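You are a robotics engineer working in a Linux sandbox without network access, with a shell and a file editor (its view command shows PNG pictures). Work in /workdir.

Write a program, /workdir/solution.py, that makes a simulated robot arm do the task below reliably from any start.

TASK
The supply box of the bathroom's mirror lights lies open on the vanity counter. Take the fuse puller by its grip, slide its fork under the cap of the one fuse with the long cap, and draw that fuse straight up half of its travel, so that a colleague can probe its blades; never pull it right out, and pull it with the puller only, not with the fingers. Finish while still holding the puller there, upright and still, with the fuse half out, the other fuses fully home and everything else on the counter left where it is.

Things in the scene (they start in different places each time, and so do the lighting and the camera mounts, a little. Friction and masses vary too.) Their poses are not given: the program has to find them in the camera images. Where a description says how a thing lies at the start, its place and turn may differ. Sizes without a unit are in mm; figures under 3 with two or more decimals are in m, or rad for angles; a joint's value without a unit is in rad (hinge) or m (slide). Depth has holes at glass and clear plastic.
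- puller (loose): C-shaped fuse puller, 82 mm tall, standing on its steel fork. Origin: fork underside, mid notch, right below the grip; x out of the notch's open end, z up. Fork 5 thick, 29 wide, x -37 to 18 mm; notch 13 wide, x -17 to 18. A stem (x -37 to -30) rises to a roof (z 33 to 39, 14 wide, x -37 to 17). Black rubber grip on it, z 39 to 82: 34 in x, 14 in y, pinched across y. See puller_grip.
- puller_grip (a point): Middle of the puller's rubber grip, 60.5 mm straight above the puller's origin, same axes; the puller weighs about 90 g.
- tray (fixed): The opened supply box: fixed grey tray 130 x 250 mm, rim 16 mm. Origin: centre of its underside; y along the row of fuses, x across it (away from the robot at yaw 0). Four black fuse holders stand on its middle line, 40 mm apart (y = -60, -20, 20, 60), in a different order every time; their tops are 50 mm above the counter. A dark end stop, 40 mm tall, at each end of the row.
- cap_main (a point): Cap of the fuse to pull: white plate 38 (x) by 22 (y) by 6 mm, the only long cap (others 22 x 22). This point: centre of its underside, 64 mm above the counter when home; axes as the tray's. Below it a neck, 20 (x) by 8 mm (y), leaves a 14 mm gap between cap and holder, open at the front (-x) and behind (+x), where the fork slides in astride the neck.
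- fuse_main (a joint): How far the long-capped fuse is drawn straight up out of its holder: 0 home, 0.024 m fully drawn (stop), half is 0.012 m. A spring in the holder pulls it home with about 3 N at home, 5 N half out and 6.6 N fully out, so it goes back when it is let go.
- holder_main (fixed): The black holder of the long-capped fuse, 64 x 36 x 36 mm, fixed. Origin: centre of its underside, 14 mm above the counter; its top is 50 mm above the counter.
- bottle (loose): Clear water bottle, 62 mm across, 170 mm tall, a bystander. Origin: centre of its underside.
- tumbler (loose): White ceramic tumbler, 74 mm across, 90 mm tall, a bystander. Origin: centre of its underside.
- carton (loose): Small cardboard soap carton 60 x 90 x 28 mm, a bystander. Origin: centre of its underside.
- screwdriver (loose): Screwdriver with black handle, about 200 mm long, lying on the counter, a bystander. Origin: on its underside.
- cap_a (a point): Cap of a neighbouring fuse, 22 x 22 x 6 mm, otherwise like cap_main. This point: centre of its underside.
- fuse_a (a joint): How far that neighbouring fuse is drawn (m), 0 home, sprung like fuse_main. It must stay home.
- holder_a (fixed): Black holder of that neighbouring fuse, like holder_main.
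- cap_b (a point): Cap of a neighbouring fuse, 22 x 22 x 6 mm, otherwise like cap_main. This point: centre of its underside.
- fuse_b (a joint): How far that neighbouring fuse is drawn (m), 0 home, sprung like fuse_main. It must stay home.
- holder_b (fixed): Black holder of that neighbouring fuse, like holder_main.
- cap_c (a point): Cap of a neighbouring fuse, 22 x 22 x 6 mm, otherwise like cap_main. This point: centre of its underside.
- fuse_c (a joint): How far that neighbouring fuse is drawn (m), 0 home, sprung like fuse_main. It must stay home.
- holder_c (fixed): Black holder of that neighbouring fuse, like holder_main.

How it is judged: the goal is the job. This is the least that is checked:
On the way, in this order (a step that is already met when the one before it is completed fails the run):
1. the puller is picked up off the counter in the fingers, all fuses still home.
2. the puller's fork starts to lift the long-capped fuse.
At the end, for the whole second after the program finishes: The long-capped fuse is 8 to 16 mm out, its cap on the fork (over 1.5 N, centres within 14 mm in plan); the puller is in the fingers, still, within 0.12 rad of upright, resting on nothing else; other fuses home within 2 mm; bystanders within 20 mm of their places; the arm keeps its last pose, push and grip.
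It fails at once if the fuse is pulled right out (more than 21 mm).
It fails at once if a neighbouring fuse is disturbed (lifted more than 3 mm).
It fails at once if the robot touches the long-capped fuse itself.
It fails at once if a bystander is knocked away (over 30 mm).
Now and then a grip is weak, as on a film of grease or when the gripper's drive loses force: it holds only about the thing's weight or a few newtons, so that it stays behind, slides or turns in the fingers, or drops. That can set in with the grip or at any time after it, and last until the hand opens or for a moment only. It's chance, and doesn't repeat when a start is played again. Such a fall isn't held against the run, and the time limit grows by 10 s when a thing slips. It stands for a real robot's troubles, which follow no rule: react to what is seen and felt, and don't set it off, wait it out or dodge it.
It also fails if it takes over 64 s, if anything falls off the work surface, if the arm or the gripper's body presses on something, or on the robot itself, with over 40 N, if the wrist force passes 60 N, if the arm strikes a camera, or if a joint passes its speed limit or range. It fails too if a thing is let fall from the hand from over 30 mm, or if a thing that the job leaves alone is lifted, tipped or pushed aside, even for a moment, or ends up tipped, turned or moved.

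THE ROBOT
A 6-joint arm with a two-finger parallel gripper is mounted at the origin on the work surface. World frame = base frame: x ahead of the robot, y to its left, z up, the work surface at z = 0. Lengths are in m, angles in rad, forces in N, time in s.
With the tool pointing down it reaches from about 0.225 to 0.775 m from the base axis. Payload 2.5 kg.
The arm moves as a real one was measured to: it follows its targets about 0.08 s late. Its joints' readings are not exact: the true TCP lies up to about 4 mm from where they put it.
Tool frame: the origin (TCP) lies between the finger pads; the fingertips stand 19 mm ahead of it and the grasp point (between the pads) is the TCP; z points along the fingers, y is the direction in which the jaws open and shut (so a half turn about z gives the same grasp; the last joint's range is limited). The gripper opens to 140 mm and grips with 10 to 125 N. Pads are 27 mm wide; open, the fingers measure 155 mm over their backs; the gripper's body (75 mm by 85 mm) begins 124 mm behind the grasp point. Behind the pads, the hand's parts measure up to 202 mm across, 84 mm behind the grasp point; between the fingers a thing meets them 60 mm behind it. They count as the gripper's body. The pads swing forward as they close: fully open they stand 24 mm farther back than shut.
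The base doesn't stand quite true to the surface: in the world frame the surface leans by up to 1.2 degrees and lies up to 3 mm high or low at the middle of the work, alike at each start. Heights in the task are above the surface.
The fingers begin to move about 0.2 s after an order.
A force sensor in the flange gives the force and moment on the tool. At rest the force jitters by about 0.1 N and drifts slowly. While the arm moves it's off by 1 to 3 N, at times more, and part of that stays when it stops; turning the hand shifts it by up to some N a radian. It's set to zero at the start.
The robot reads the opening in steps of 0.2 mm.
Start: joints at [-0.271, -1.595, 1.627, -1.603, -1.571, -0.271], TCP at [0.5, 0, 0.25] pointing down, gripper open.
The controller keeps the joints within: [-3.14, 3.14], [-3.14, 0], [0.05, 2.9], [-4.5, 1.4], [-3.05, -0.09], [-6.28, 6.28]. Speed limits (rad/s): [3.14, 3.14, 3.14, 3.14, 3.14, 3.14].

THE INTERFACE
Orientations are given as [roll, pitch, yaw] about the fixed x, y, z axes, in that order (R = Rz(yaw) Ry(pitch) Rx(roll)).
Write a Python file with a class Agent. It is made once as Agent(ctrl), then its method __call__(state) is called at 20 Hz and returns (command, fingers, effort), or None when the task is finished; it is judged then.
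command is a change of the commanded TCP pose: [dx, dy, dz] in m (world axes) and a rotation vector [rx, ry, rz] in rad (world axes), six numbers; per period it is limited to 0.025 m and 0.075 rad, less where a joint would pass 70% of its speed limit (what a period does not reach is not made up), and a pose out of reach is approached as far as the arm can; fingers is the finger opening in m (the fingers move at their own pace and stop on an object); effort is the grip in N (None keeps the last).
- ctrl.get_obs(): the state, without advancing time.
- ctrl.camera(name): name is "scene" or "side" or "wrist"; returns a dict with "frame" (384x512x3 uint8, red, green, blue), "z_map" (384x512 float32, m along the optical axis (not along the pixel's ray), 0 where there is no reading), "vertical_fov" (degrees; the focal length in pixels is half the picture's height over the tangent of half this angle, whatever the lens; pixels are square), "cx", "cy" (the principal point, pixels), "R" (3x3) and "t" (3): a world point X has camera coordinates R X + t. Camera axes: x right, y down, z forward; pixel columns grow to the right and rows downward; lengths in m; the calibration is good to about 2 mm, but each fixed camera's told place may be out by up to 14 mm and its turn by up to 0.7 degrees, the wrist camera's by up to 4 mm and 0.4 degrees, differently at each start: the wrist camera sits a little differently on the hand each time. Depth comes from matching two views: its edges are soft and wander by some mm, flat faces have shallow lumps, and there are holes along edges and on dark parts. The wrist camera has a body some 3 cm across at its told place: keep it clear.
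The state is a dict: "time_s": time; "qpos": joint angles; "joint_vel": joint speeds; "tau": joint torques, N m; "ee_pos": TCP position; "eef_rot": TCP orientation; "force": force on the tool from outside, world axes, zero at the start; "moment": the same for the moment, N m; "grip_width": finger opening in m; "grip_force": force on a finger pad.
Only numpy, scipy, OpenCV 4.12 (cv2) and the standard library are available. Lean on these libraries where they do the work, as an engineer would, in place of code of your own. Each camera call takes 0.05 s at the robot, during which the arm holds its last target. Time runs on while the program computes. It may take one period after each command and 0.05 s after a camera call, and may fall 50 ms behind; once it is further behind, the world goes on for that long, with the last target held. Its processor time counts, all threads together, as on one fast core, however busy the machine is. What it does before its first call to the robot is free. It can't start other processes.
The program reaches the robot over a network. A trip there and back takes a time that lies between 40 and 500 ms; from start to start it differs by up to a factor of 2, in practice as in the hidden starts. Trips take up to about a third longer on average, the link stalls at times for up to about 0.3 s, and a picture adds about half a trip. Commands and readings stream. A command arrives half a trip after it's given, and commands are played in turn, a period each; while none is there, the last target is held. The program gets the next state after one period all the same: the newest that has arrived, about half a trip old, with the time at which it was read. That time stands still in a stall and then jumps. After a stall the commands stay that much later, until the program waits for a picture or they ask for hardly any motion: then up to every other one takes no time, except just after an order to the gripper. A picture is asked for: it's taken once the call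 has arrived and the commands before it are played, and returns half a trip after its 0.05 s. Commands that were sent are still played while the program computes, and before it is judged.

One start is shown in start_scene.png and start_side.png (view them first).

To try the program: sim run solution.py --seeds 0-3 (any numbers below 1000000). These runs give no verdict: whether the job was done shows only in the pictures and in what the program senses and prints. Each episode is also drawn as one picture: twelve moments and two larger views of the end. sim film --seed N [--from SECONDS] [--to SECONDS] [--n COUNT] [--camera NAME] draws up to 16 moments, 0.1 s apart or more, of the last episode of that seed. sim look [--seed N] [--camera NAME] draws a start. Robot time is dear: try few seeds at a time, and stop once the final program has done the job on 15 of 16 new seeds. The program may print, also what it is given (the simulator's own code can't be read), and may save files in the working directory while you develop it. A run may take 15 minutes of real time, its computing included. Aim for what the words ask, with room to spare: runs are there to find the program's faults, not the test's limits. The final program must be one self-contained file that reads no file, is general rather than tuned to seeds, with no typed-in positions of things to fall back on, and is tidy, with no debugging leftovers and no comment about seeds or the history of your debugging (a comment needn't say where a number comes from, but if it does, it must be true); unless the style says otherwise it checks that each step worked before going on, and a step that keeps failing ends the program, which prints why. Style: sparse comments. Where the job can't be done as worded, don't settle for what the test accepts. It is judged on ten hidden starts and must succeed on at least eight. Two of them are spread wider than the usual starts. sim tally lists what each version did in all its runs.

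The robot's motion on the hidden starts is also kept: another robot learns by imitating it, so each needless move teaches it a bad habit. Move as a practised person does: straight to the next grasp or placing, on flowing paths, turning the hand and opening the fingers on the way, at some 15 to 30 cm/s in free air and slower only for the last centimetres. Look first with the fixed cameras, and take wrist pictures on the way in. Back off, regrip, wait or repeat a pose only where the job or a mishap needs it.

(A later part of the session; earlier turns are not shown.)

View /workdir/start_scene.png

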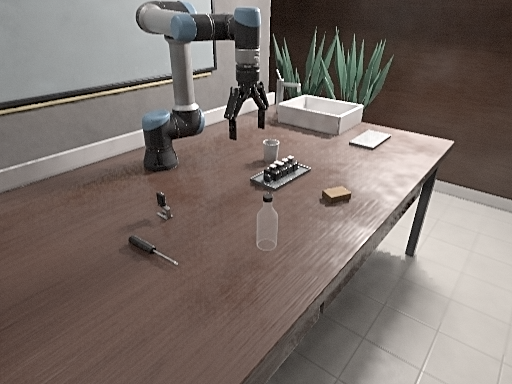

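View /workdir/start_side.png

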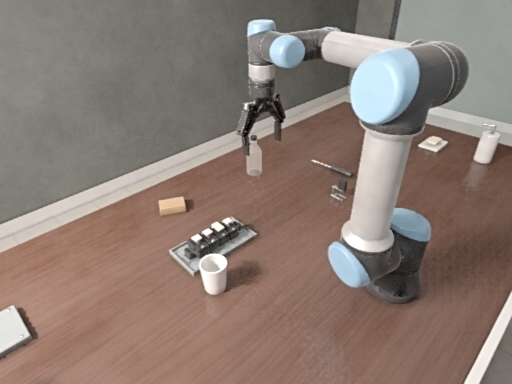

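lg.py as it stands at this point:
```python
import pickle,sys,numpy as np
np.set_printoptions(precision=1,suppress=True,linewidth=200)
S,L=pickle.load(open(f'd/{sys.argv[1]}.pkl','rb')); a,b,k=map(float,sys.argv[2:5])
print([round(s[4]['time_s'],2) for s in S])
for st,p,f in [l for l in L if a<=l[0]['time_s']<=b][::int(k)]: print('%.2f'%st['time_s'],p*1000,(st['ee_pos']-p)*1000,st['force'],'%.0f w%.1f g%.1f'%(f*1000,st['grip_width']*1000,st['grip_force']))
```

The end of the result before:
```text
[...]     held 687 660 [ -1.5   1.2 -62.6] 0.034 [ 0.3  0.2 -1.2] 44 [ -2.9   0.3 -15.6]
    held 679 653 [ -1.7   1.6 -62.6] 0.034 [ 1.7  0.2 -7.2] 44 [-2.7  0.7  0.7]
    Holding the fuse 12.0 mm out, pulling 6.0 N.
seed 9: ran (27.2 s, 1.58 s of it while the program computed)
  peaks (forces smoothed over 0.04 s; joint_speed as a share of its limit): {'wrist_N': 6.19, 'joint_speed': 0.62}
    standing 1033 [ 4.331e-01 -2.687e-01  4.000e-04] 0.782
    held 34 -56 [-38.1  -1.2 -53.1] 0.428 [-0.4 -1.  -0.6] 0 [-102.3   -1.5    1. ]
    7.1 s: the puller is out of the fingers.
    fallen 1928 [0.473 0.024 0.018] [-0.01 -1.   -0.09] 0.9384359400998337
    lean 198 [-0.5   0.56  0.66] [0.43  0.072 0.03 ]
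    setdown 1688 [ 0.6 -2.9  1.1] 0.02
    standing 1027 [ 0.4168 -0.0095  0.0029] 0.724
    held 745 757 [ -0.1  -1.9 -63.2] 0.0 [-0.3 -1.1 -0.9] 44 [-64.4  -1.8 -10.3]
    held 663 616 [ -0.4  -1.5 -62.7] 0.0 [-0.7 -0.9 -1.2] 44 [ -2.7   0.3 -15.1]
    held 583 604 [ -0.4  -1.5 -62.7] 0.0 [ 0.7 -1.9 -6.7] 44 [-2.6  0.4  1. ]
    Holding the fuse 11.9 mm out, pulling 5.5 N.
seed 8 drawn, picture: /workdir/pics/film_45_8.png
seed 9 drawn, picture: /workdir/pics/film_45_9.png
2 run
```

```bash
cd /workdir; python3 lg.py c8 3.5 8.5 3; . inj.sh; inj "'t0',24,5,0.03,45" 7-7 c | grep -v drawn;  inj "'t0',17,5,0.03,45" 10-12 c | grep -v drawn; inj "'t0',14,1,0.0155,45" 13-13 c| grep -v drawn; sim film --seed 9 --from 7 --to 22 --camera scene
```

```text
[0.32, 0.73, 1.15, 3.37, 7.21, 10.93, 15.12, 16.93, 18.42]
3.54 [ 411.5 -237.2  131.3] [-0.8 -1.   6.3] [-1.7  2.8  0. ] 46 w46.0 g0.0
3.69 [ 412.8 -235.4  115.4] [-2.1 -2.9 22.2] [-1.8  2.8 -0. ] 46 w46.0 g0.0
3.84 [ 413.  -235.2   93.3] [-1.9 -2.8 42.4] [-1.4  2.4  0.8] 46 w46.0 g0.0
3.98 [ 413.  -235.2   76.4] [-0.9 -1.6 50.7] [-2.   3.8  0.2] 46 w46.0 g0.0
4.14 [ 413.  -235.2   66.2] [ 0.1 -0.2 39.7] [-2.2  3.   0.1] 46 w46.0 g0.0
4.28 [ 413.  -235.2   63. ] [-0.   0.  24.6] [-1.6  3.3 -0.9] 0 w46.0 g0.0
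4.44 [ 413.  -235.2   63. ] [-0.1  0.1  8.5] [-1.8  2.6 -0.2] 0 w46.0 g0.0
4.59 [ 413.  -235.2   63. ] [-0.1  0.   1.3] [-2.4  3.6  0.3] 0 w46.0 g0.0
4.74 [ 413.  -235.2   63. ] [-0.  0. -0.] [-2.1  3.1  0.2] 0 w27.8 g0.0
4.89 [ 413.  -235.1   68.5] [ 0.1 -0.2 -5.4] [-1.9  2.9  1.7] 0 w12.7 g43.9
5.03 [ 413.5 -233.    90.7] [ -0.5  -2.4 -27.6] [-2.2  3.5  1.7] 0 w12.7 g44.0
5.17 [ 416.8 -220.2  125.1] [ -3.9 -14.9 -61.9] [-2.   3.3 -1.9] 0 w13.6 g14.9
5.31 [ 423.9 -191.9  150.3] [-11.2 -42.8 -80.1] [-2.4  2.8 -2.7] 0 w13.6 g13.4
5.49 [ 433.2 -155.5  159.9] [-19.1 -74.6 -59. ] [-2.3  2.  -2.5] 0 w12.2 g11.2
5.64 [ 440.9 -125.3  160.7] [-21.8 -87.3 -26.5] [-2.4  1.1  0.5] 0 w0.0 g0.0
5.79 [ 442.8 -117.7  160.7] [-15.7 -63.3  -6.3] [0.  3.2 0.8] 0 w0.0 g0.0
5.94 [ 440.  -128.5  160.1] [ -3.8 -16.    0.4] [-1.   2.3  1.1] 46 w0.0 g0.0
6.09 [ 433.2 -155.5  158.8] [ 8.7 34.2  1.9] [-1.5  2.   0. ] 46 w0.0 g0.0
6.24 [ 423.7 -192.9  157. ] [18.5 73.   3.6] [-1.2  2.4  0.1] 46 w0.0 g0.0
6.38 [ 416.4 -221.8  153.5] [22.5 88.6  6.4] [-0.8  3.8 -0.7] 46 w9.9 g0.0
6.51 [ 413.2 -234.3  141.4] [19.2 75.1 17.2] [-0.9  1.9  0.1] 46 w31.7 g0.0
6.67 [ 413.  -235.2  135. ] [ 9.3 36.  21.7] [-2.   2.9  0.4] 46 w29.9 g0.0
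7.38 [ 415.  -233.5  129.1] [-2.  -1.7  5.9] [-2.2  3.6 -0.1] 46 w46.0 g0.0
7.53 [ 418.3 -230.7  113.7] [-5.4 -4.5 21.3] [-2.2  3.3  0.2] 46 w46.0 g0.0
7.68 [ 418.5 -230.6   91.7] [-4.6 -4.  40.8] [-2.6  2.9  0.7] 46 w46.0 g0.0
7.83 [ 418.5 -230.6   75.3] [-1.7 -1.7 47.4] [-1.7  3.8  1.8] 46 w46.0 g0.0
7.97 [ 418.5 -230.6   65.7] [ 0.1 -0.1 38.5] [-2.1  3.   0.7] 46 w46.0 g0.0
8.12 [ 418.5 -230.6   62.9] [-0.   0.1 20.3] [-2.6  3.2 -0.5] 0 w46.0 g0.0
8.28 [ 418.5 -230.6   62.9] [-0.1  0.1  6.8] [-1.9  3.4 -1. ] 0 w46.0 g0.0
8.43 [ 418.5 -230.6   62.9] [-0.1  0.1  1. ] [-1.8  3.3 -0.1] 0 w46.0 g0.0
seed 7: ran (39.52 s, 2.73 s of it while the program computed)
  peaks (forces smoothed over 0.04 s; joint_speed as a share of its limit): {'wrist_N': 6.59, 'joint_speed': 0.58}
    standing 1065 [ 0.526  -0.1134  0.0026] -2.829
    held 126 230 [ -4.2   1.2 -50.3] -0.0 [-4.9 -3.   0.8] 0 [-67.9   1.2   3.8]
    8.4 s: the puller is out of the fingers.
    fallen 2074 [0.596 0.205 0.029] [-0.06  0.98 -0.17] 0.9904357066950054
    lean 88 [0.02 0.06 1.  ] [0.651 0.202 0.031]
    setdown 2037 [0.7 0.8 0.1] 1.75
    standing 325 [0.2983 0.3525 0.0043] 0.309
    fallen 1652 [0.514 0.392 0.023] [ 0.02  1.   -0.09] 0.944331983805668
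    lean 214 [-0.53  0.52  0.67] [0.474 0.43  0.035]
    setdown 1597 [ 0.8 -0.4  0.3] 0.01
    standing 1126 [0.518  0.3899 0.0081] -2.318
    held 755 666 [ -0.3   0.3 -63.1] 0.0 [-5.3 -3.2 -1. ] 44 [-63.9   0.3  -9.6]
    held 678 636 [ -0.2   0.8 -62.5] 0.0 [-5.3 -2.9 -1.3] 44 [ -2.1   0.5 -15. ]
    held 686 681 [ -0.2   1.  -62.8] -0.0 [-3.8 -3.4 -7.1] 44 [-1.6  0.7  0.5]
    Holding the fuse 11.7 mm out, pulling 5.8 N.
1 run
seed 10: ran (27.19 s, 1.72 s of it while the program computed)
  peaks (forces smoothed over 0.04 s; joint_speed as a share of its limit): {'wrist_N': 6.37, 'joint_speed': 0.53}
    standing 1064 [ 0.4434 -0.1919 -0.0019] 0.852
    6.3 s: the puller dropped.
    fallen 1865 [0.358 0.03  0.014] [-0.01 -1.   -0.08] 0.9681318681318681
    lean 199 [-0.11 -0.73  0.68] [ 0.35  -0.026  0.027]
    setdown 1210 [ 3.6  2.3 -5.9] 0.04
    standing 946 [0.3286 0.0603 0.0006] 2.98
    held 672 641 [ -0.1   1.4 -63.2] 0.0 [ 4.3 -2.2 -0.9] 44 [-63.8   1.5  -9.8]
    held 728 698 [ -0.7   2.6 -62.5] 0.0 [ 4.3 -2.5 -0.9] 44 [ -2.9   1.2 -14.9]
    held 746 755 [ -0.6   2.9 -63.1] 0.0 [ 5.3 -2.4 -6.7] 44 [-2.3  1.7  0.4]
    Holding the fuse 11.5 mm out, pulling 5.8 N.
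seed 11: ran (37.33 s, 2.42 s of it while the program computed)
  peaks (forces smoothed over 0.04 s; joint_speed as a share of its limit): {'wrist_N': 7.54, 'joint_speed': 0.56}
    standing 1003 [ 0.6165 -0.1723  0.0012] -1.24
    6.1 s: the puller dropped.
    fallen 1746 [0.564 0.051 0.017] [-0.01 -0.99  0.16] 0.9769754055468342
    lean 20 [ 0.1  -0.12  0.99] [0.554 0.047 0.028]
    setdown 1156 [1.5 1.2 0.1] 1.42
    fallen 1784 [ 0.675 -0.019  0.015] [-0.06 -1.   -0.07] 0.9806181246726035
    lean 177 [-0.41  0.61  0.68] [0.642 0.026 0.031]
    setdown 1429 [-1.  -0.7  3.5] 0.03
    standing 1028 [0.6425 0.0329 0.0027] 0.217
    held 751 795 [  0.2  -1.7 -63. ] 0.0 [-0.8  0.5 -0.4] 44 [-63.9  -1.9  -8.7]
    held 699 659 [  1.2  -1.6 -63.2] 0.0 [-1.9  0.7 -0.9] 44 [ -1.7   0.1 -15.8]
    held 623 545 [  1.1  -1.5 -63.2] -0.0 [-0.4  0.5 -6.5] 44 [-1.3 -0.1  0.8]
    Holding the fuse 12.3 mm out, pulling 5.6 N.
seed 12: ran (28.59 s, 1.48 s of it while the program computed)
  peaks (forces smoothed over 0.04 s; joint_speed as a share of its limit): {'wrist_N': 6.2, 'joint_speed': 0.55}
    standing 947 [ 0.3753 -0.1907  0.0019] -3.098
    7.4 s: the puller dropped.
    fallen 1672 [ 0.476 -0.018  0.017] [-0.01  1.   -0.06] 0.9792899408284024
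    lean 194 [0.31 0.46 0.83] [0.512 0.035 0.031]
    setdown 1353 [-1.4 -3.1  2.8] 0.04
    standing 1157 [ 0.4755 -0.0245  0.0036] 2.884
    held 728 723 [  0.    0.  -62.8] 0.0 [ 2.8  1.2 -0.6] 44 [-63.7   0.1  -9.3]
    held 624 615 [ -0.5   0.8 -62.2] 0.0 [ 2.8  1.7 -0.3] 44 [ -2.8   0.7 -15. ]
    held 593 626 [ -0.4   0.5 -62.5] -0.0 [ 3.   0.9 -5.9] 44 [-2.1  0.6  0.5]
    Holding the fuse 11.6 mm out, pulling 5.7 N.
3 run
seed 13: ran (20.63 s, 0.64 s of it while the program computed)
  peaks (forces smoothed over 0.04 s; joint_speed as a share of its limit): {'wrist_N': 6.27, 'joint_speed': 0.56}
    standing 1105 [ 0.4288 -0.1897  0.0018] 1.887
    held 700 686 [ -0.1  -3.1 -74.1] -0.0 [ 0.9  0.4 -0.3] 45 [-64.4  -3.1 -20.1]
    7.8 s: the puller has slipped in the fingers.
    setdown 840 [ 0.  -0.2  0. ] 0.02
    standing 1026 [0.4961 0.0331 0.0042] 0.163
    held 628 627 [ -0.   -2.6 -63.1] 0.0 [ 0.5 -0.2 -0.3] 44 [-64.3  -2.6 -10.2]
    held 651 671 [ -0.   -2.5 -63. ] 0.0 [ 0.   0.3 -0.4] 44 [ -2.5   0.1 -15.5]
    held 693 664 [ -0.6  -2.4 -62.8] 0.0 [ 2.  -0.7 -6.1] 44 [-2.8  0.2  1. ]
    Holding the fuse 12.2 mm out, pulling 5.7 N.
1 run
picture: /workdir/pics/part_0_9.png
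```

View /workdir/pics/part_0_9.png

```bash
cd /workdir; sim tally; cat solution.py
```

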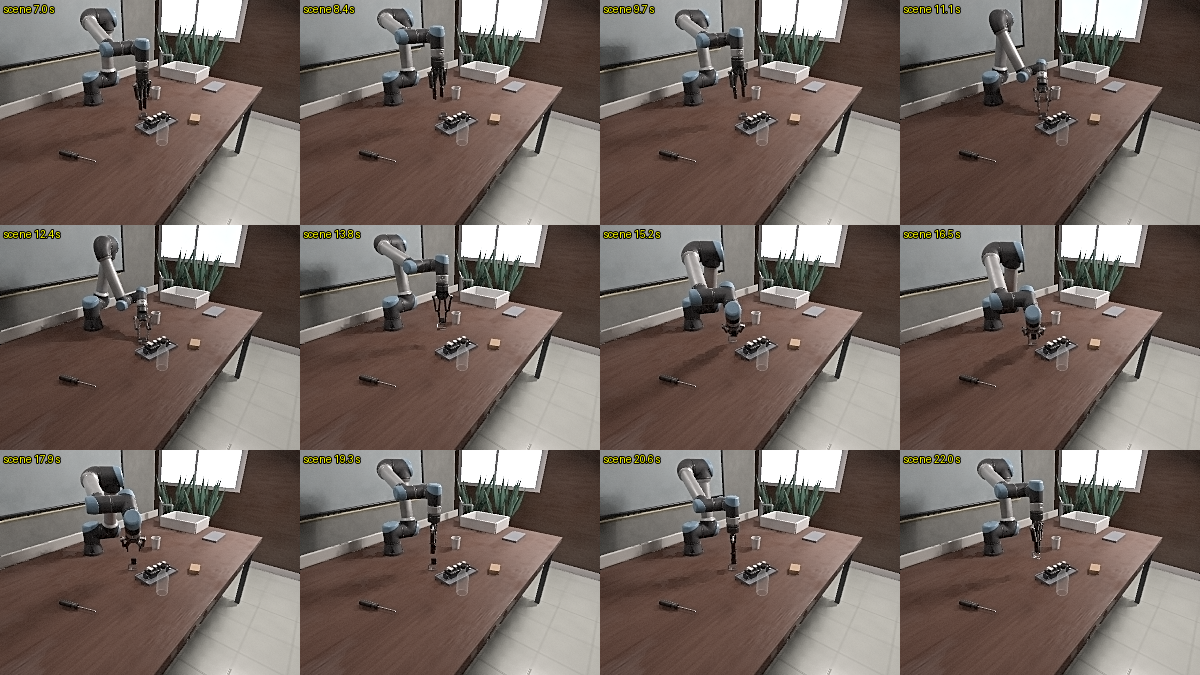

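```text
versions 1-1: 1 runs
version 2, probe.py: 12 runs, on seeds 1-12; peak wrist force 0 N, highest fall 0 mm, largest shift of a thing to be left alone 0 mm
version 3, dev.py: 3 runs, on seeds 1-3; peak wrist force 4 N, highest fall 0 mm, largest shift of a thing to be left alone 0 mm
version 4, dev.py: 4 runs, on seeds 0-3; peak wrist force 6 N, highest fall 0 mm, largest shift of a thing to be left alone 0 mm
version 5, dev.py: 2 runs, on seeds 4-5; peak wrist force 6 N, highest fall 78 mm, largest shift of a thing to be left alone 0 mm
version 6, dev.py: 1 runs, on seeds 6; peak wrist force 7 N, highest fall 2 mm, largest shift of a thing to be left alone 0 mm
version 7, dev.py: 1 runs, on seeds 5; peak wrist force 4 N, highest fall 56 mm, largest shift of a thing to be left alone 0 mm
version 8, dev.py: 3 runs, on seeds 7-9; peak wrist force 3 N, highest fall 67 mm, largest shift of a thing to be left alone 4 mm
version 9, dev.py: 14 runs, on seeds 100-113; peak wrist force 7 N, highest fall 0 mm, largest shift of a thing to be left alone 0 mm
version 10, dev.py: 2 runs, on seeds 8-9; peak wrist force 3 N, highest fall 59 mm, largest shift of a thing to be left alone 0 mm
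version 11, dev.py: 3 runs, on seeds 7-9; peak wrist force 7 N, highest fall 55 mm, largest shift of a thing to be left alone 6 mm
version 12, dev.py: 3 runs, on seeds 10-12; peak wrist force 8 N, highest fall 75 mm, largest shift of a thing to be left alone 0 mm
version 13, dev.py: 1 runs, on seeds 13; peak wrist force 6 N, highest fall 1 mm, largest shift of a thing to be left alone 0 mm
The program as it stands hasn't run.
"""Draw the long-capped fuse half out with the fuse puller and hold it there."""
import cv2
import numpy as np
from scipy import ndimage
from scipy.interpolate import BSpline
from scipy.spatial import cKDTree
from scipy.spatial.transform import Rotation

cv2.setNumThreads(1)

PERIOD = 0.05
TIME_LIMIT = 64.0
UP = np.array([0.0, 0.0, 1.0])

CAP_TOP = 0.070
PITCH = 0.040
GAP_TOP, GAP_BOTTOM = -0.006, -0.020  # the gap under a cap, from the cap's top
FORK = 0.005
HALF_OUT = 0.012
LONG_CAP = 1e-3 * np.array([[-19, -11, -0.2], [19, 11, 0]])
SHORT_CAP = 1e-3 * np.array([[-11, -11, -0.2], [11, 11, 0]])
# The puller as boxes (low corner, high corner); the last is the rubber grip.
BOXES = 1e-3 * np.array([
    [[-37, -14.5, 0], [-17, 14.5, 5]], [[-17, 6.5, 0], [18, 14.5, 5]],
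    [[-17, -14.5, 0], [18, -6.5, 5]], [[-37, -7, 5], [-30, 7, 33]],
    [[-37, -7, 33], [17, 7, 39]], [[-17, -7, 39], [17, 7, 82]]])
# Where a fallen puller can be pinched: point, axis of the jaws, width.
HOLDS = [(np.array([0, 0, z]), axis, width) for z in (0.056, 0.064, 0.072) for axis, width in ((0, 0.034), (1, 0.014))]
HOLDS += [(np.array([x, 0, FORK / 2]), 2, FORK) for x in (-0.01, 0.004)]
HOLDS += [(np.array([x, 0, z]), 1, 0.014) for x in (-0.038, -0.025) for z in (0.024, 0.036)]

GRASP = 0.063 * UP  # TCP above the puller's origin
HOVER = 0.135 * UP
CARRY_HEIGHT = 0.095
STAND_OFF = np.array([-0.064, 0.0, -0.011])  # fork before the cap's top, tray axes
SEAT = np.array([-0.002, 0.0, (GAP_TOP + GAP_BOTTOM - FORK) / 2])
OPEN, EFFORT = 0.046, 45.0
FREE_SPEED, TURN_SPEED = 0.26, 1.4
MAX_TILT, MAX_SLIDE = 0.07, 0.005
MAX_LEAN = 1.05
MISHAPS = 7
FREE_FIT = [0.01, 0.01, 0.01, 0.2, 0.2, 0.2]


def rot_z(angle):
    return Rotation.from_rotvec(angle * UP).as_matrix()


def rot_y(angle):
    return Rotation.from_rotvec([0, angle, 0]).as_matrix()


def turn_between(A, B):
    return Rotation.from_matrix(B @ A.T).as_rotvec()


def yaw_of(R):
    return np.arctan2(R[1, 0], R[0, 0])


def tilt_of(R):
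    return np.arccos(np.clip(R[2, 2], -1, 1))


def wrap(angle):
    return (angle + np.pi) % (2 * np.pi) - np.pi


def grid(*axes):
    return np.stack(np.meshgrid(*axes), axis=-1).reshape(-1, len(axes))


def curve(points):
    """Dense samples of a smooth path from the first point to the last, guided by the others."""
    k = min(2, len(points) - 1)
    knots = np.r_[np.zeros(k), np.linspace(0, 1, len(points) - k + 1), np.ones(k)]
    return BSpline(knots, np.array(points), k)(np.linspace(0, 1, 120))


def footprint(p):
    """Centre, long axis, length and width of points in plan."""
    mean = p[:, :2].mean(axis=0)
    axes = np.linalg.eigh(np.cov(p[:, :2].T))[1][:, ::-1]
    lo, hi = np.percentile((p[:, :2] - mean) @ axes, [2, 98], axis=0)
    return mean + axes @ (lo + hi) / 2, axes[:, 0], *(hi - lo)


def faces(boxes):
    """Corners, outward normal and box number of every face, from the bottom up."""
    out = []
    for i, (lo, hi) in enumerate(boxes):
        for axis in range(3):
            for sign, level in ((-1, lo), (1, hi)):
                quad = np.tile(level, (4, 1))
                a, b = (axis + 1) % 3, (axis + 2) % 3
                quad[:, a], quad[:, b] = [lo[a], hi[a], hi[a], lo[a]], [lo[b], lo[b], hi[b], hi[b]]
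                out.append((quad, sign * np.eye(3)[axis], i))
    return sorted(out, key=lambda f: (f[0][:, 2].max(), f[1][2]))


class View:
    """One picture with its point cloud and the counter's plane as seen in it."""

    def __init__(self, shot):
        self.rgb, self.z = shot["frame"], shot["z_map"]
        self.R, self.t = np.asarray(shot["R"]), np.asarray(shot["t"])
        self.eye = -self.R.T @ self.t
        self.f = self.z.shape[0] / 2 / np.tan(np.radians(shot["vertical_fov"]) / 2)
        self.c = np.array([shot["cx"], shot["cy"]])
        v, u = np.indices(self.z.shape, dtype=np.float32)
        rays = np.dstack([(u - shot["cx"]) / self.f, (v - shot["cy"]) / self.f, np.ones_like(u)])
        self.rays = cv2.transform(rays.astype(np.float32), self.R.T)
        self.xyz = self.rays * self.z[..., None] + self.eye.astype(np.float32)
        self.valid = self.z > 0
        self.plane = self.fit_counter()
        self.height = np.where(self.valid, self.xyz[..., 2] - self.floor(self.xyz), -1.0)

    def fit_counter(self):
        p = self.xyz[::6, ::6][self.valid[::6, ::6]].astype(float)
        p = p[(abs(p[:, 2]) < 0.04) & (p[:, 0] > 0.1) & (np.hypot(p[:, 0], p[:, 1]) < 0.85)]
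        A = np.c_[p[:, :2], np.ones(len(p))]
        plane = np.array([0, 0, np.percentile(p[:, 2], 30)])
        for band in (0.012, 0.008, 0.005, 0.003, 0.003):
            near = abs(p[:, 2] - A @ plane) < band
            plane = np.linalg.lstsq(A[near], p[near, 2], rcond=None)[0]
        return plane

    def floor(self, p):
        return p[..., 0] * self.plane[0] + p[..., 1] * self.plane[1] + self.plane[2]

    def project(self, p):
        q = p @ self.R.T + self.t
        return q[..., :2] / q[..., 2:] * self.f + self.c

    def unproject(self, pixels, height):
        rays = np.c_[(pixels - self.c) / self.f, np.ones(len(pixels))] @ self.R
        drop = self.floor(self.eye) + height - self.eye[2]
        return self.eye + rays * (drop / (rays @ np.r_[-self.plane[:2], 1]))[:, None]

    def below_hand(self):
        return min(self.tcp[2] - self.floor(self.tcp) - 0.03, 0.145)

    def gap(self, p):
        """Measured depth less the depth of points p; points with no reading count as just hidden."""
        q = p @ self.R.T + self.t
        u, v = np.moveaxis(np.rint(q[..., :2] / q[..., 2:] * self.f + self.c).astype(int), -1, 0)
        z = self.z[v.clip(0, self.z.shape[0] - 1), u.clip(0, self.z.shape[1] - 1)]
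        return np.where((z > 0) & (u >= 0) & (v >= 0) & (u < self.z.shape[1]) & (v < self.z.shape[0]), z - q[..., 2], -0.01)

    def edge_offsets(self, pixels, normals, reach):
        """Distance along each normal to the picture's nearby edge, and a weight for it."""
        if not len(pixels):
            return np.zeros(0), np.zeros(0)
        s = np.arange(-reach - 0.5, reach + 0.6, 0.25)
        at = np.float32(pixels[:, None] + s[:, None] * normals[:, None])
        line = cv2.remap(self.rgb, at, None, cv2.INTER_CUBIC, borderMode=cv2.BORDER_REPLICATE).astype(float)
        slope = np.linalg.norm(line[:, 4:] - line[:, :-4], axis=2)
        peak = (slope * (1 - 0.4 * (s[2:-2] / reach) ** 2)).argmax(axis=1)
        inner = (peak > 0) & (peak < slope.shape[1] - 1)
        return s[2:-2][peak], inner * np.clip(slope[np.arange(len(peak)), peak] / 40, 0, 1)

    def between(self, low, high, max_step=0.06):
        """Pixels between two heights, without those that hang in the air at an edge."""
        box = np.ones((3, 3), np.uint8)
        step = cv2.dilate(self.z, box) - cv2.erode(np.where(self.valid, self.z, 9), box)
        return (self.height > low) & (self.height < high) & (step < max_step * self.z)

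    def lumps(self, low, high, known=None, cell=0.008):
        """Points, heights and grey levels of each thing in reach between two heights, bar known points."""
        box = np.ones((3, 3), np.uint8)
        mask = self.between(low, high)
        p, h, grey = self.xyz[mask], self.height[mask], self.rgb[mask].min(axis=1)
        reach = np.hypot(p[:, 0], p[:, 1])
        keep = (reach > 0.23) & (reach < 0.88) & (p[:, 0] > 0.1)
        if known is not None:
            keep &= known.query(np.c_[p[:, :2], h], distance_upper_bound=0.011)[0] > 1
        p, h, grey = p[keep], h[keep], grey[keep]
        ij = tuple(((p[:, :2] + [0, 0.9]) / cell).astype(int).T)
        plan = np.zeros((int(0.9 / cell) + 1, int(1.8 / cell) + 1), np.uint8)
        plan[ij] = 1
        label = ndimage.label(cv2.dilate(plan, box[:2, :2]), box)[0][ij]
        for i in np.flatnonzero(np.bincount(label) >= 5):
            yield p[label == i], h[label == i], grey[label == i]


class Model:
    """A rigid thing made of boxes, fitted to a wrist picture by its faces' depth and its edges."""

    def __init__(self, boxes):
        self.boxes = np.asarray(boxes)
        spots, rims = [], []
        for quad, normal, _ in faces(self.boxes):
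            a, b = quad[1] - quad[0], quad[3] - quad[0]
            spots += [(quad[0] + u * a + v * b, normal) for u in self.ticks(a) for v in self.ticks(b)]
            for k in range(4):
                along = quad[k - 3] - quad[k]
                out = quad[k] - quad[k - 1]
                out = out / np.linalg.norm(out)
                if abs(normal).argmax() > abs(out).argmax():
                    rims += [(quad[k] + u * along, along / np.linalg.norm(along), normal, out) for u in self.ticks(along)]
        spots, rims = np.array(spots), np.array(rims)
        self.spots = spots[~self.inside(spots[:, 0] + 1e-4 * spots[:, 1])]
        p, _, n, m = rims.transpose(1, 0, 2)
        self.rims = rims[~(self.inside(p + 1e-4 * (n - m)) | self.inside(p + 1e-4 * (m - n)))]

    @staticmethod
    def ticks(side):
        length = np.linalg.norm(side)
        count = max(int((length - 0.003) / 0.002), 1)
        return 0.5 + (np.arange(count) - (count - 1) / 2) * 0.002 / length

    def inside(self, p):
        return ((p[:, None] > self.boxes[:, 0]) & (p[:, None] < self.boxes[:, 1])).all(axis=2).any(axis=1)

    def distance(self, p):
        out = np.maximum(self.boxes[:, 0] - p[:, None], p[:, None] - self.boxes[:, 1])
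        return np.linalg.norm(out.clip(0), axis=2).min(axis=1)

    def in_sight(self, p, eye, margin=0.0):
        ray = (eye - p + 1e-9)[:, None]
        a, b = (self.boxes[:, 0] - margin - p[:, None]) / ray, (self.boxes[:, 1] + margin - p[:, None]) / ray
        enter, leave = np.minimum(a, b).max(axis=2), np.maximum(a, b).min(axis=2)
        return ~((leave > enter) & (leave > 0) & ((enter > 0) | (margin == 0))).any(axis=1)

    def visible_spots(self, eye, stride=1):
        p, n = self.spots[::stride].transpose(1, 0, 2)
        facing = np.einsum("ij,ij->i", n, eye - p) > 0.2 * np.linalg.norm(eye)
        p, n = p[facing], n[facing]
        keep = self.in_sight(p + 1e-4 * n, eye) & self.in_sight(p, eye, 0.002)
        return p[keep], n[keep]

    def agreement(self, view, R, places, band, stride=1):
        """For each place, the area in mm2 that the depth confirms, less the area it sees through."""
        p = self.visible_spots(R.T @ (view.eye - places.mean(axis=0)), stride)[0]
        gap = view.gap(p @ R.T + places[:, None])
        return 4 * stride * (np.clip(1 - abs(gap) / band, 0, 1) - (gap > 2 * band)).sum(axis=1)

    def locate(self, view, starts, freedom, expected=None):
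        """Best fit out of starts, a list of (turn, places), as (agreement, turn, place)."""
        scores = [self.agreement(view, R, places, 0.005, 3) for R, places in starts]
        order = np.argsort([-s.max() for s in scores])[:3]
        poses = [(starts[i][0], starts[i][1][scores[i].argmax()]) for i in order]
        fits = [self.fit(view, R, t, freedom) for R, t in poses + ([expected] if expected else [])]
        return max(fits, key=lambda f: f[0])

    def fit(self, view, R, t, freedom):
        """Refine a pose; freedom is the spread allowed in its three shifts and three turns."""
        prior = np.diag(1 / np.asarray(freedom, float))
        moved = np.zeros(6)
        for reach in (4.0, 3.0, 2.0, 1.5):
            eye = R.T @ (view.eye - t)
            p, n = self.visible_spots(eye)
            gap = view.gap(p @ R.T + t)
            ray = (p - eye) / ((p @ R.T + t) @ view.R[2] + view.t[2])[:, None]
            rows = [np.c_[n, np.cross(p, n)] / 0.001]
            errors = [gap * np.einsum("ij,ij->i", ray, n) / 0.001]
            weights = [0.5 * (abs(gap) < 0.003 * reach)]

            p, along, n, m = self.rims.transpose(1, 0, 2)
            keep = self.in_sight(p + 1e-4 * (n + m), eye) & (view.gap(p @ R.T + t) > -0.008)
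            p, along = p[keep], along[keep]
            across = np.cross(along, p - eye)
            across /= np.linalg.norm(across, axis=1)[:, None]
            pixel = view.project(p @ R.T + t)
            normal = (view.project((p + 1e-4 * across) @ R.T + t) - pixel) / 1e-4
            scale = np.linalg.norm(normal, axis=1)[:, None]
            offset, strength = view.edge_offsets(pixel, normal / scale, reach)
            rows.append(np.c_[across, np.cross(p, across)] * scale / 0.6)
            errors.append(offset / 0.6)
            weights.append(strength)

            J, e, w = np.vstack(rows), np.concatenate(errors), np.concatenate(weights)
            step = np.zeros(6)
            for spread in (reach, reach, 1.0, 1.0):
                k = (w / np.hypot(1, (e - J @ step) / spread))[:, None]
                step = np.linalg.lstsq(np.vstack([J * k, prior]), np.r_[e * k[:, 0], -prior @ moved], rcond=None)[0]
            moved += step
            R, t = R @ Rotation.from_rotvec(step[3:]).as_matrix(), t + R @ step[:3]
        outline = 4 * strength @ (abs(offset) < 0.8)
        return self.agreement(view, R, t[None], 0.003)[0] + outline, R, t


PULLER = Model(BOXES)
CORNERS = np.vstack([f[0] for f in faces(BOXES)])


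def spot_puller(views):
    """Plan position of the puller's grip in each view that shows it."""
    found = []
    for view in views:
        for p, h, grey in view.lumps(0.042, 0.11):
            _, _, length, width = footprint(p)
            if length < 0.075 and width < 0.05 and 0.055 < h.max() < 0.1 and np.median(grey) < 110:
< truncated lines 308-616 >
...or guess_row(views)
        if self.puller is None or row is None:
            print("Gave up: the puller or the row of fuses is not in sight.")
            return None
        self.cap, self.tray_yaw = row
        self.floor = views[-1].floor
        things = [np.vstack([np.c_[p[:, :2], h] for p, h, _ in view.lumps(low, 0.18)] or [np.zeros((0, 3))])
                  for view, low in zip(views, (0.013, 0.013, 0.007))]
        things = [p[np.linalg.norm(p[:, :2] - self.puller[0][:2], axis=1) > 0.055] for p in things]
        self.known = cKDTree(things[-1][::3])
        self.clutter = cKDTree(np.unique(np.round(np.vstack(things) / 0.01), axis=0) * 0.01)
        return self.pick

    def pick(self):
        place, yaw = self.puller
        self.fingers = OPEN
        hover = place + HOVER
        yield from self.move(self.route([], [hover + 0.02 * UP, hover]), rot_z(yaw))
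        found = find_standing(self.look(), place)
        if found is None:
            return self.mishap("the puller is not standing where it was expected", self.search)
        hand, place = rot_z(yaw_of(found[0])), found[1]
        self.puller = place, yaw_of(hand)
        if abs(wrap(yaw_of(hand) - yaw)) > 0.5 or np.linalg.norm(place + HOVER - hover) > 0.04:
            return self.mishap("the puller stands otherwise than expected", self.pick)
        goal = self.grasp_point(hand, place)
        arrived = yield from self.move([goal + 0.057 * UP, goal + 0.037 * UP, goal], hand, 0.15, self.bumped(12), grip=True)
        if not (arrived and (yield from self.close())):
            yield from self.release()
            return self.mishap("the fingers did not take the grip firmly", self.pick)
        self.held = np.eye(3), hand.T @ (place - goal)
        on_holder = place[2] - self.floor(place) > 0.03
        return self.insert if on_holder else self.carry

    def carry(self):
        def cost(yaw):
            goal = self.cap + rot_z(yaw) @ STAND_OFF
            crowded = self.clearance(np.array([goal, self.cap])) < 0.09 or not 0.27 < np.hypot(*goal[:2]) < 0.74
            return 10 * crowded + abs(self.turn_to(rot_z(yaw))[2]) / TURN_SPEED + np.linalg.norm(goal - self.pos) / FREE_SPEED

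        def lost():
            if self.empty():
                self.lose()
            return self.empty()

        self.tray_yaw = min(self.tray_yaw, self.tray_yaw + np.pi, key=cost)
        goal = self.cap + rot_z(self.tray_yaw) @ STAND_OFF + GRASP
        level = self.floor(goal) + CARRY_HEIGHT + GRASP[2]
        start = self.puller
        points = self.route([np.r_[self.pos[:2], level]], [np.r_[goal[:2], level], goal])
        if (yield from self.move(points, rot_z(self.tray_yaw), stop=lost)):
            return self.insert
        if np.linalg.norm(self.puller[0] - start[0]) < 0.03:
            self.puller = start
            return self.mishap("the puller stayed behind", self.pick)
        return self.mishap("the puller dropped", self.search)

    def insert(self):
        """Look at fork and cap, and slide the fork in unless it is seated already."""
        view = self.look()
        pose = self.see_held(view)
        if pose is None:
            return self.dropped
        row = find_long_cap(view, self.tray_yaw)
        self.cap, self.tray_yaw = row or (self.cap, self.tray_yaw)
        tray = rot_z(self.tray_yaw)
        x, y, z = tray.T @ (pose[1] - self.cap)
        astride = x > -0.02 and abs(y) < 0.005
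        if self.slipped():
            return self.mishap("the puller has slipped in the fingers", self.regrip if astride else self.back_out)
        if abs(x - SEAT[0]) < 0.005 and abs(y) < 0.002 and z + FORK < GAP_TOP + 0.002:
            self.fork = pose[1]
            return self.draw
        if row is None and x < -0.045:
            self.cap = (guess_row([view]) or (self.cap,))[0]
            yield from self.move([self.cap + tray @ STAND_OFF + GRASP], tray, 0.1)
            return self.mishap("the long cap is not in sight", self.insert)
        seat = self.cap + tray @ (SEAT - self.held[1])
        lead = [] if astride else [seat + (min(x, -0.054) + d - SEAT[0]) * tray[:, 0] for d in (0.008, 0.016)]
        bumped = self.bumped(7)
        speed = 0.15 if abs(y) > 0.015 else 0.07
        if abs(y) > 0.015:
            yield from self.move([seat + (STAND_OFF - SEAT) @ tray.T], tray, speed)
            return self.insert
        if not (yield from self.move([*lead, seat], tray, speed, lambda: bumped() or self.empty())):
            if self.empty():
                return self.dropped
            yield from self.withdraw()
            return self.mishap("the fork met resistance", self.insert)
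        return self.insert

    def draw(self):
        """Lift the fuse to half its travel, checked by the cap's height and the spring's pull."""
        rest = self.state["force"][2]
        rise = HALF_OUT + 0.0005 - (self.fork[2] + FORK - self.cap[2] - GAP_TOP)
        for _ in range(3):
            yield from self.move([self.pos + rise * UP], speed=0.03, stop=self.bumped(15))
            view = self.look()
            pose = self.see_held(view)
            if pose is None:
                return self.dropped
            if self.slipped() or self.weak():
                return self.mishap("the grip gave way under the pull", self.regrip)
            by_fork = pose[1][2] + FORK - self.cap[2] - GAP_TOP
            out = read_draw(view, self.cap, self.tray_yaw)
            out = by_fork if out is None else out
            pull = rest - self.state["force"][2]
            if abs(out - by_fork) > 0.004:
                break
            if abs(out - HALF_OUT) < 0.0017 and pull > 2:
                print(f"Holding the fuse {1000 * out:.1f} mm out, pulling {pull:.1f} N.")
                return None
            rise = HALF_OUT - max(out, by_fork)
        return self.mishap("the fuse does not follow the fork", self.regrip)

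    # Remedies

    def lose(self):
        where = np.array(self.state["ee_pos"])
        self.puller = np.r_[where[:2], self.floor(where)], yaw_of(self.hand)

    def dropped(self):
        self.lose()
        yield from self.release()
        return self.mishap("the puller is out of the fingers", self.search)

    def withdraw(self):
        """Straight back along the fork, out from under the cap."""
        out = rot_z(self.tray_yaw)[:, 0]
        x = out @ (self.pos + self.hand @ self.held[1] - self.cap)
        if x > STAND_OFF[0] + 0.008:
            yield from self.move([self.pos + (STAND_OFF[0] - x) * out], speed=0.07)

    def back_out(self):
        yield from self.withdraw()
        return self.set_down

    def regrip(self):
        """Stand the puller on the holder, let go and take it afresh."""
        R, t = self.hand @ self.held[0], self.pos + self.hand @ self.held[1]
        drop = (CORNERS @ R.T + t)[:, 2].min() - self.cap[2] - GAP_BOTTOM - 0.0005
        yield from self.move([self.pos - max(drop, 0) * UP], speed=0.04)
        yield from self.release()
        view = self.look()
        base = np.r_[t[:2], self.cap[2] + GAP_BOTTOM]
        places = base + grid(*[np.arange(-0.009, 0.01, 0.003)] * 2, [0])
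        starts = [(rot_z(self.tray_yaw + a), places) for a in np.arange(-0.2, 0.21, 0.05)]
        area, R, place = PULLER.locate(view, starts, [0.01, 0.01, 0.003, 0.005, 0.05, 0.1])
        print('on holder', round(area), np.round(rot_z(self.tray_yaw).T @ (place - self.cap) * 1000, 1), np.round(turn_between(rot_z(self.tray_yaw), R), 3))
        self.puller = place, yaw_of(R)
        if area < 300 or tilt_of(R) > 0.15:
            return self.mishap("the puller is not standing on the holder", self.search)
        hand = rot_z(self.tray_yaw)
        goal = self.grasp_point(hand, place)
        yield from self.move([goal], hand, 0.06, grip=True)
        self.held = np.eye(3), hand.T @ (place - goal)
        if not (yield from self.close()):
            return self.mishap("the fingers did not take the grip firmly", self.regrip)
        return self.insert

    def set_down(self):
        """Put the held puller on a free spot: upright if the hand can lean so far, else lying as it is."""
        R, t = self.hand @ self.held[0], self.pos + self.hand @ self.held[1]
        upright = tilt_of(self.held[0]) < MAX_LEAN + 0.01
        middle = np.zeros(3) if upright else CORNERS.mean(axis=0)
        spots = t[:2] + grid(*[np.arange(-0.21, 0.22, 0.03)] * 2)
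        spots = [s for s in spots if 0.33 < np.hypot(*s) < 0.68 and self.clearance(s[None], 0) > (0.065 if upright else 0.085)]
        options = []
        for spot in sorted(spots, key=lambda s: np.linalg.norm(s - t[:2]))[:12]:
            base = np.r_[spot, self.floor(spot)]
            for yaw in np.radians(np.arange(0, 360, 20)):
                goal = rot_z(yaw_of(R) + yaw) if upright else rot_z(yaw) @ R
                hand = goal @ self.held[0].T
                tcp = base - goal @ middle - hand @ self.held[1]
                tcp[2] = base[2] - ((CORNERS @ goal.T)[:, 2].min() + (hand @ self.held[1])[2])
                next_grasps = [rot_z(np.arctan2(goal[1, 2], goal[0, 2]) + a) @ rot_y(0.9) for a in (-0.3, 0.3)]
                if self.arm_fits(tcp, hand) and (upright or all(
                        self.arm_fits(base + 0.04 * g[:, 2], g @ rot_z(np.pi)) for g in next_grasps)):
                    options.append((np.linalg.norm(self.turn_to(hand)) + 5 * np.linalg.norm(spot - t[:2]), tcp, hand))
        if not options:
            print("Gave up: there is no free spot to put the puller on.")
            return None
        _, tcp, hand = min(options, key=lambda o: o[0])
        leaning = tilt_of(self.held[0]) > 0.5
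        level = max(self.pos[2], tcp[2] + (0.11 if leaning else 0.0))
        points = self.route([np.r_[self.pos[:2], level]], [np.r_[tcp[:2], level], tcp + 0.02 * UP])
        if not (yield from self.move(points, hand, 0.2, self.empty)):
            return self.dropped
        view = self.look()
        R, t = view.hand @ self.held[0], view.tcp + view.hand @ self.held[1]
        places = t + grid(*[np.arange(-0.009, 0.01, 0.003)] * 3)
        turns = [R @ N for N in Rotation.from_rotvec(grid([-0.15, 0, 0.15], [-0.15, 0, 0.15], [0])).as_matrix()]
        area, *seen = PULLER.locate(view, [(N, places) for N in turns], FREE_FIT, (R, t))
        print('setdown', round(area), np.round((seen[1] - t) * 1000, 1), round(tilt_of(seen[0]), 2))
        if area > 400:
            R, t = seen
        corners = CORNERS @ R.T + t
        drop = (corners[:, 2] - view.floor(corners)).min() - 0.001
        yield from self.move([view.tcp - drop * UP], speed=0.04, stop=self.bumped(8))
        yield from self.release(self.state["grip_width"] + 0.03)
        self.puller = np.r_[t[:2], self.floor(t)], yaw_of(R)
        if leaning:
            clear = self.pos + 0.05 * hand[:, 2]
            yield from self.move([clear, clear + 0.07 * UP], speed=0.15)
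        return self.pick if upright else self.search

    def search(self):
        """Look down on where the puller was last, from higher up if that shows nothing."""
        near, yaw = self.puller
        hand = rot_z(yaw_of(self.hand))
        self.fingers = OPEN
        for height in (0.18, 0.3):
            above = np.r_[near[:2], self.floor(near) + height] - 0.04 * hand[:, 0]
            yield from self.move([np.r_[self.pos[:2], above[2]], above], hand)
            view = self.look()
            found = find_standing(view, near)
            if found:
                self.puller = found[1], yaw_of(found[0])
                return self.pick
            found = find_fallen(view, near, self.known)
            if found:
                return lambda: self.lift_fallen(view, *found)
        self.puller = guess_puller([View(self.ctrl.camera("scene")), View(self.ctrl.camera("side")), view]) or self.puller
        return self.mishap("the puller is not in sight of the wrist camera", self.pick)

    def lift_fallen(self, view, R, t):
        """Take the lying puller, if possible with a leaning hand that can then stand it up."""
        around = view.xyz[view.between(0.004, 0.1, 0.025)]
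        around = around[np.linalg.norm(around - t, axis=1) < 0.2]
        around = around[PULLER.distance((around - t) @ R) > 0.007]
        own = PULLER.spots[:, 0] @ R.T + t
        around = np.vstack([around, own])
        options = []
        for centre, axis, width in HOLDS:
            jaw = np.eye(3)[axis]
            face = PULLER.spots[(PULLER.spots[:, 1] @ jaw > 0) & (abs((PULLER.spots[:, 0] - centre) @ jaw - width / 2) < 1e-4), 0] @ R.T + t
            half = width / 2 + 0.009
            for sign, lean in grid([-1, 1], np.arange(-42, 42) * 0.075):
                across = np.roll(jaw, 1)
                hand = R @ np.c_[across, sign * jaw, np.cross(across, sign * jaw)] @ rot_y(lean)
                if tilt_of(hand) > MAX_LEAN:
                    continue
                tcp = t + R @ centre
                tips = tcp + grid([-0.0135, 0.0135], [-half - 0.007, half + 0.007], [-0.019]) @ hand.T
                tcp = tcp + max(0.003 - (tips[:, 2] - view.floor(tips)).min(), 0) * UP
                x, _, z = ((face - tcp) @ hand).T
                contact = 4 * np.sum((abs(x) < 0.0135) & (z > -0.019))
                if contact < 60 or not self.arm_fits(tcp, hand):
                    continue
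                x, y, z = ((around - tcp) @ hand).T
                fingers = (abs(x) < 0.015) & (abs(y) > width / 2 + 0.002) & (abs(y) < half + 0.011) & (z > -0.02)
                knuckles = (abs(x) < 0.024) & (abs(y) < 0.065) & (z > 0.04)
                if (fingers | knuckles).sum() < 8:
                    lean = tilt_of(hand.T @ R)
                    cost = max(tilt_of(hand), lean) if lean < MAX_LEAN else 3 + tilt_of(hand)
                    options.append((cost + 30 / contact + 0.15 * np.linalg.norm(self.turn_to(hand)), tcp, hand, width))
        if not options:
            print("Gave up: the fallen puller lies where the fingers can't get at it.")
            return None
        _, tcp, hand, width = min(options, key=lambda o: o[0])
        print('lean', len(options), np.round(hand[:, 2], 2), np.round(tcp, 3))
        self.fingers = width + 0.018
        self.puller = np.r_[t[:2], self.floor(t)], yaw_of(hand)
        goal, out = tcp - self.off_centre * hand[:, 1], hand[:, 2]
        yield from self.move([goal + 0.07 * out + 0.06 * UP, goal + 0.07 * out, goal + 0.025 * out], hand)
        yield from self.wait(0.3)
        arrived = yield from self.move([goal], speed=0.025, stop=self.bumped(6))
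        if not arrived:
            yield from self.move([self.pos + 0.004 * UP], speed=0.03)
        if not (yield from self.close(width)):
            yield from self.release(width + 0.018)
            yield from self.move([self.pos + 0.06 * out], speed=0.15)
            return self.mishap("the fingers missed the fallen puller", self.search)
        self.held = hand.T @ R, hand.T @ (t - self.pos)
        return self.set_down
```

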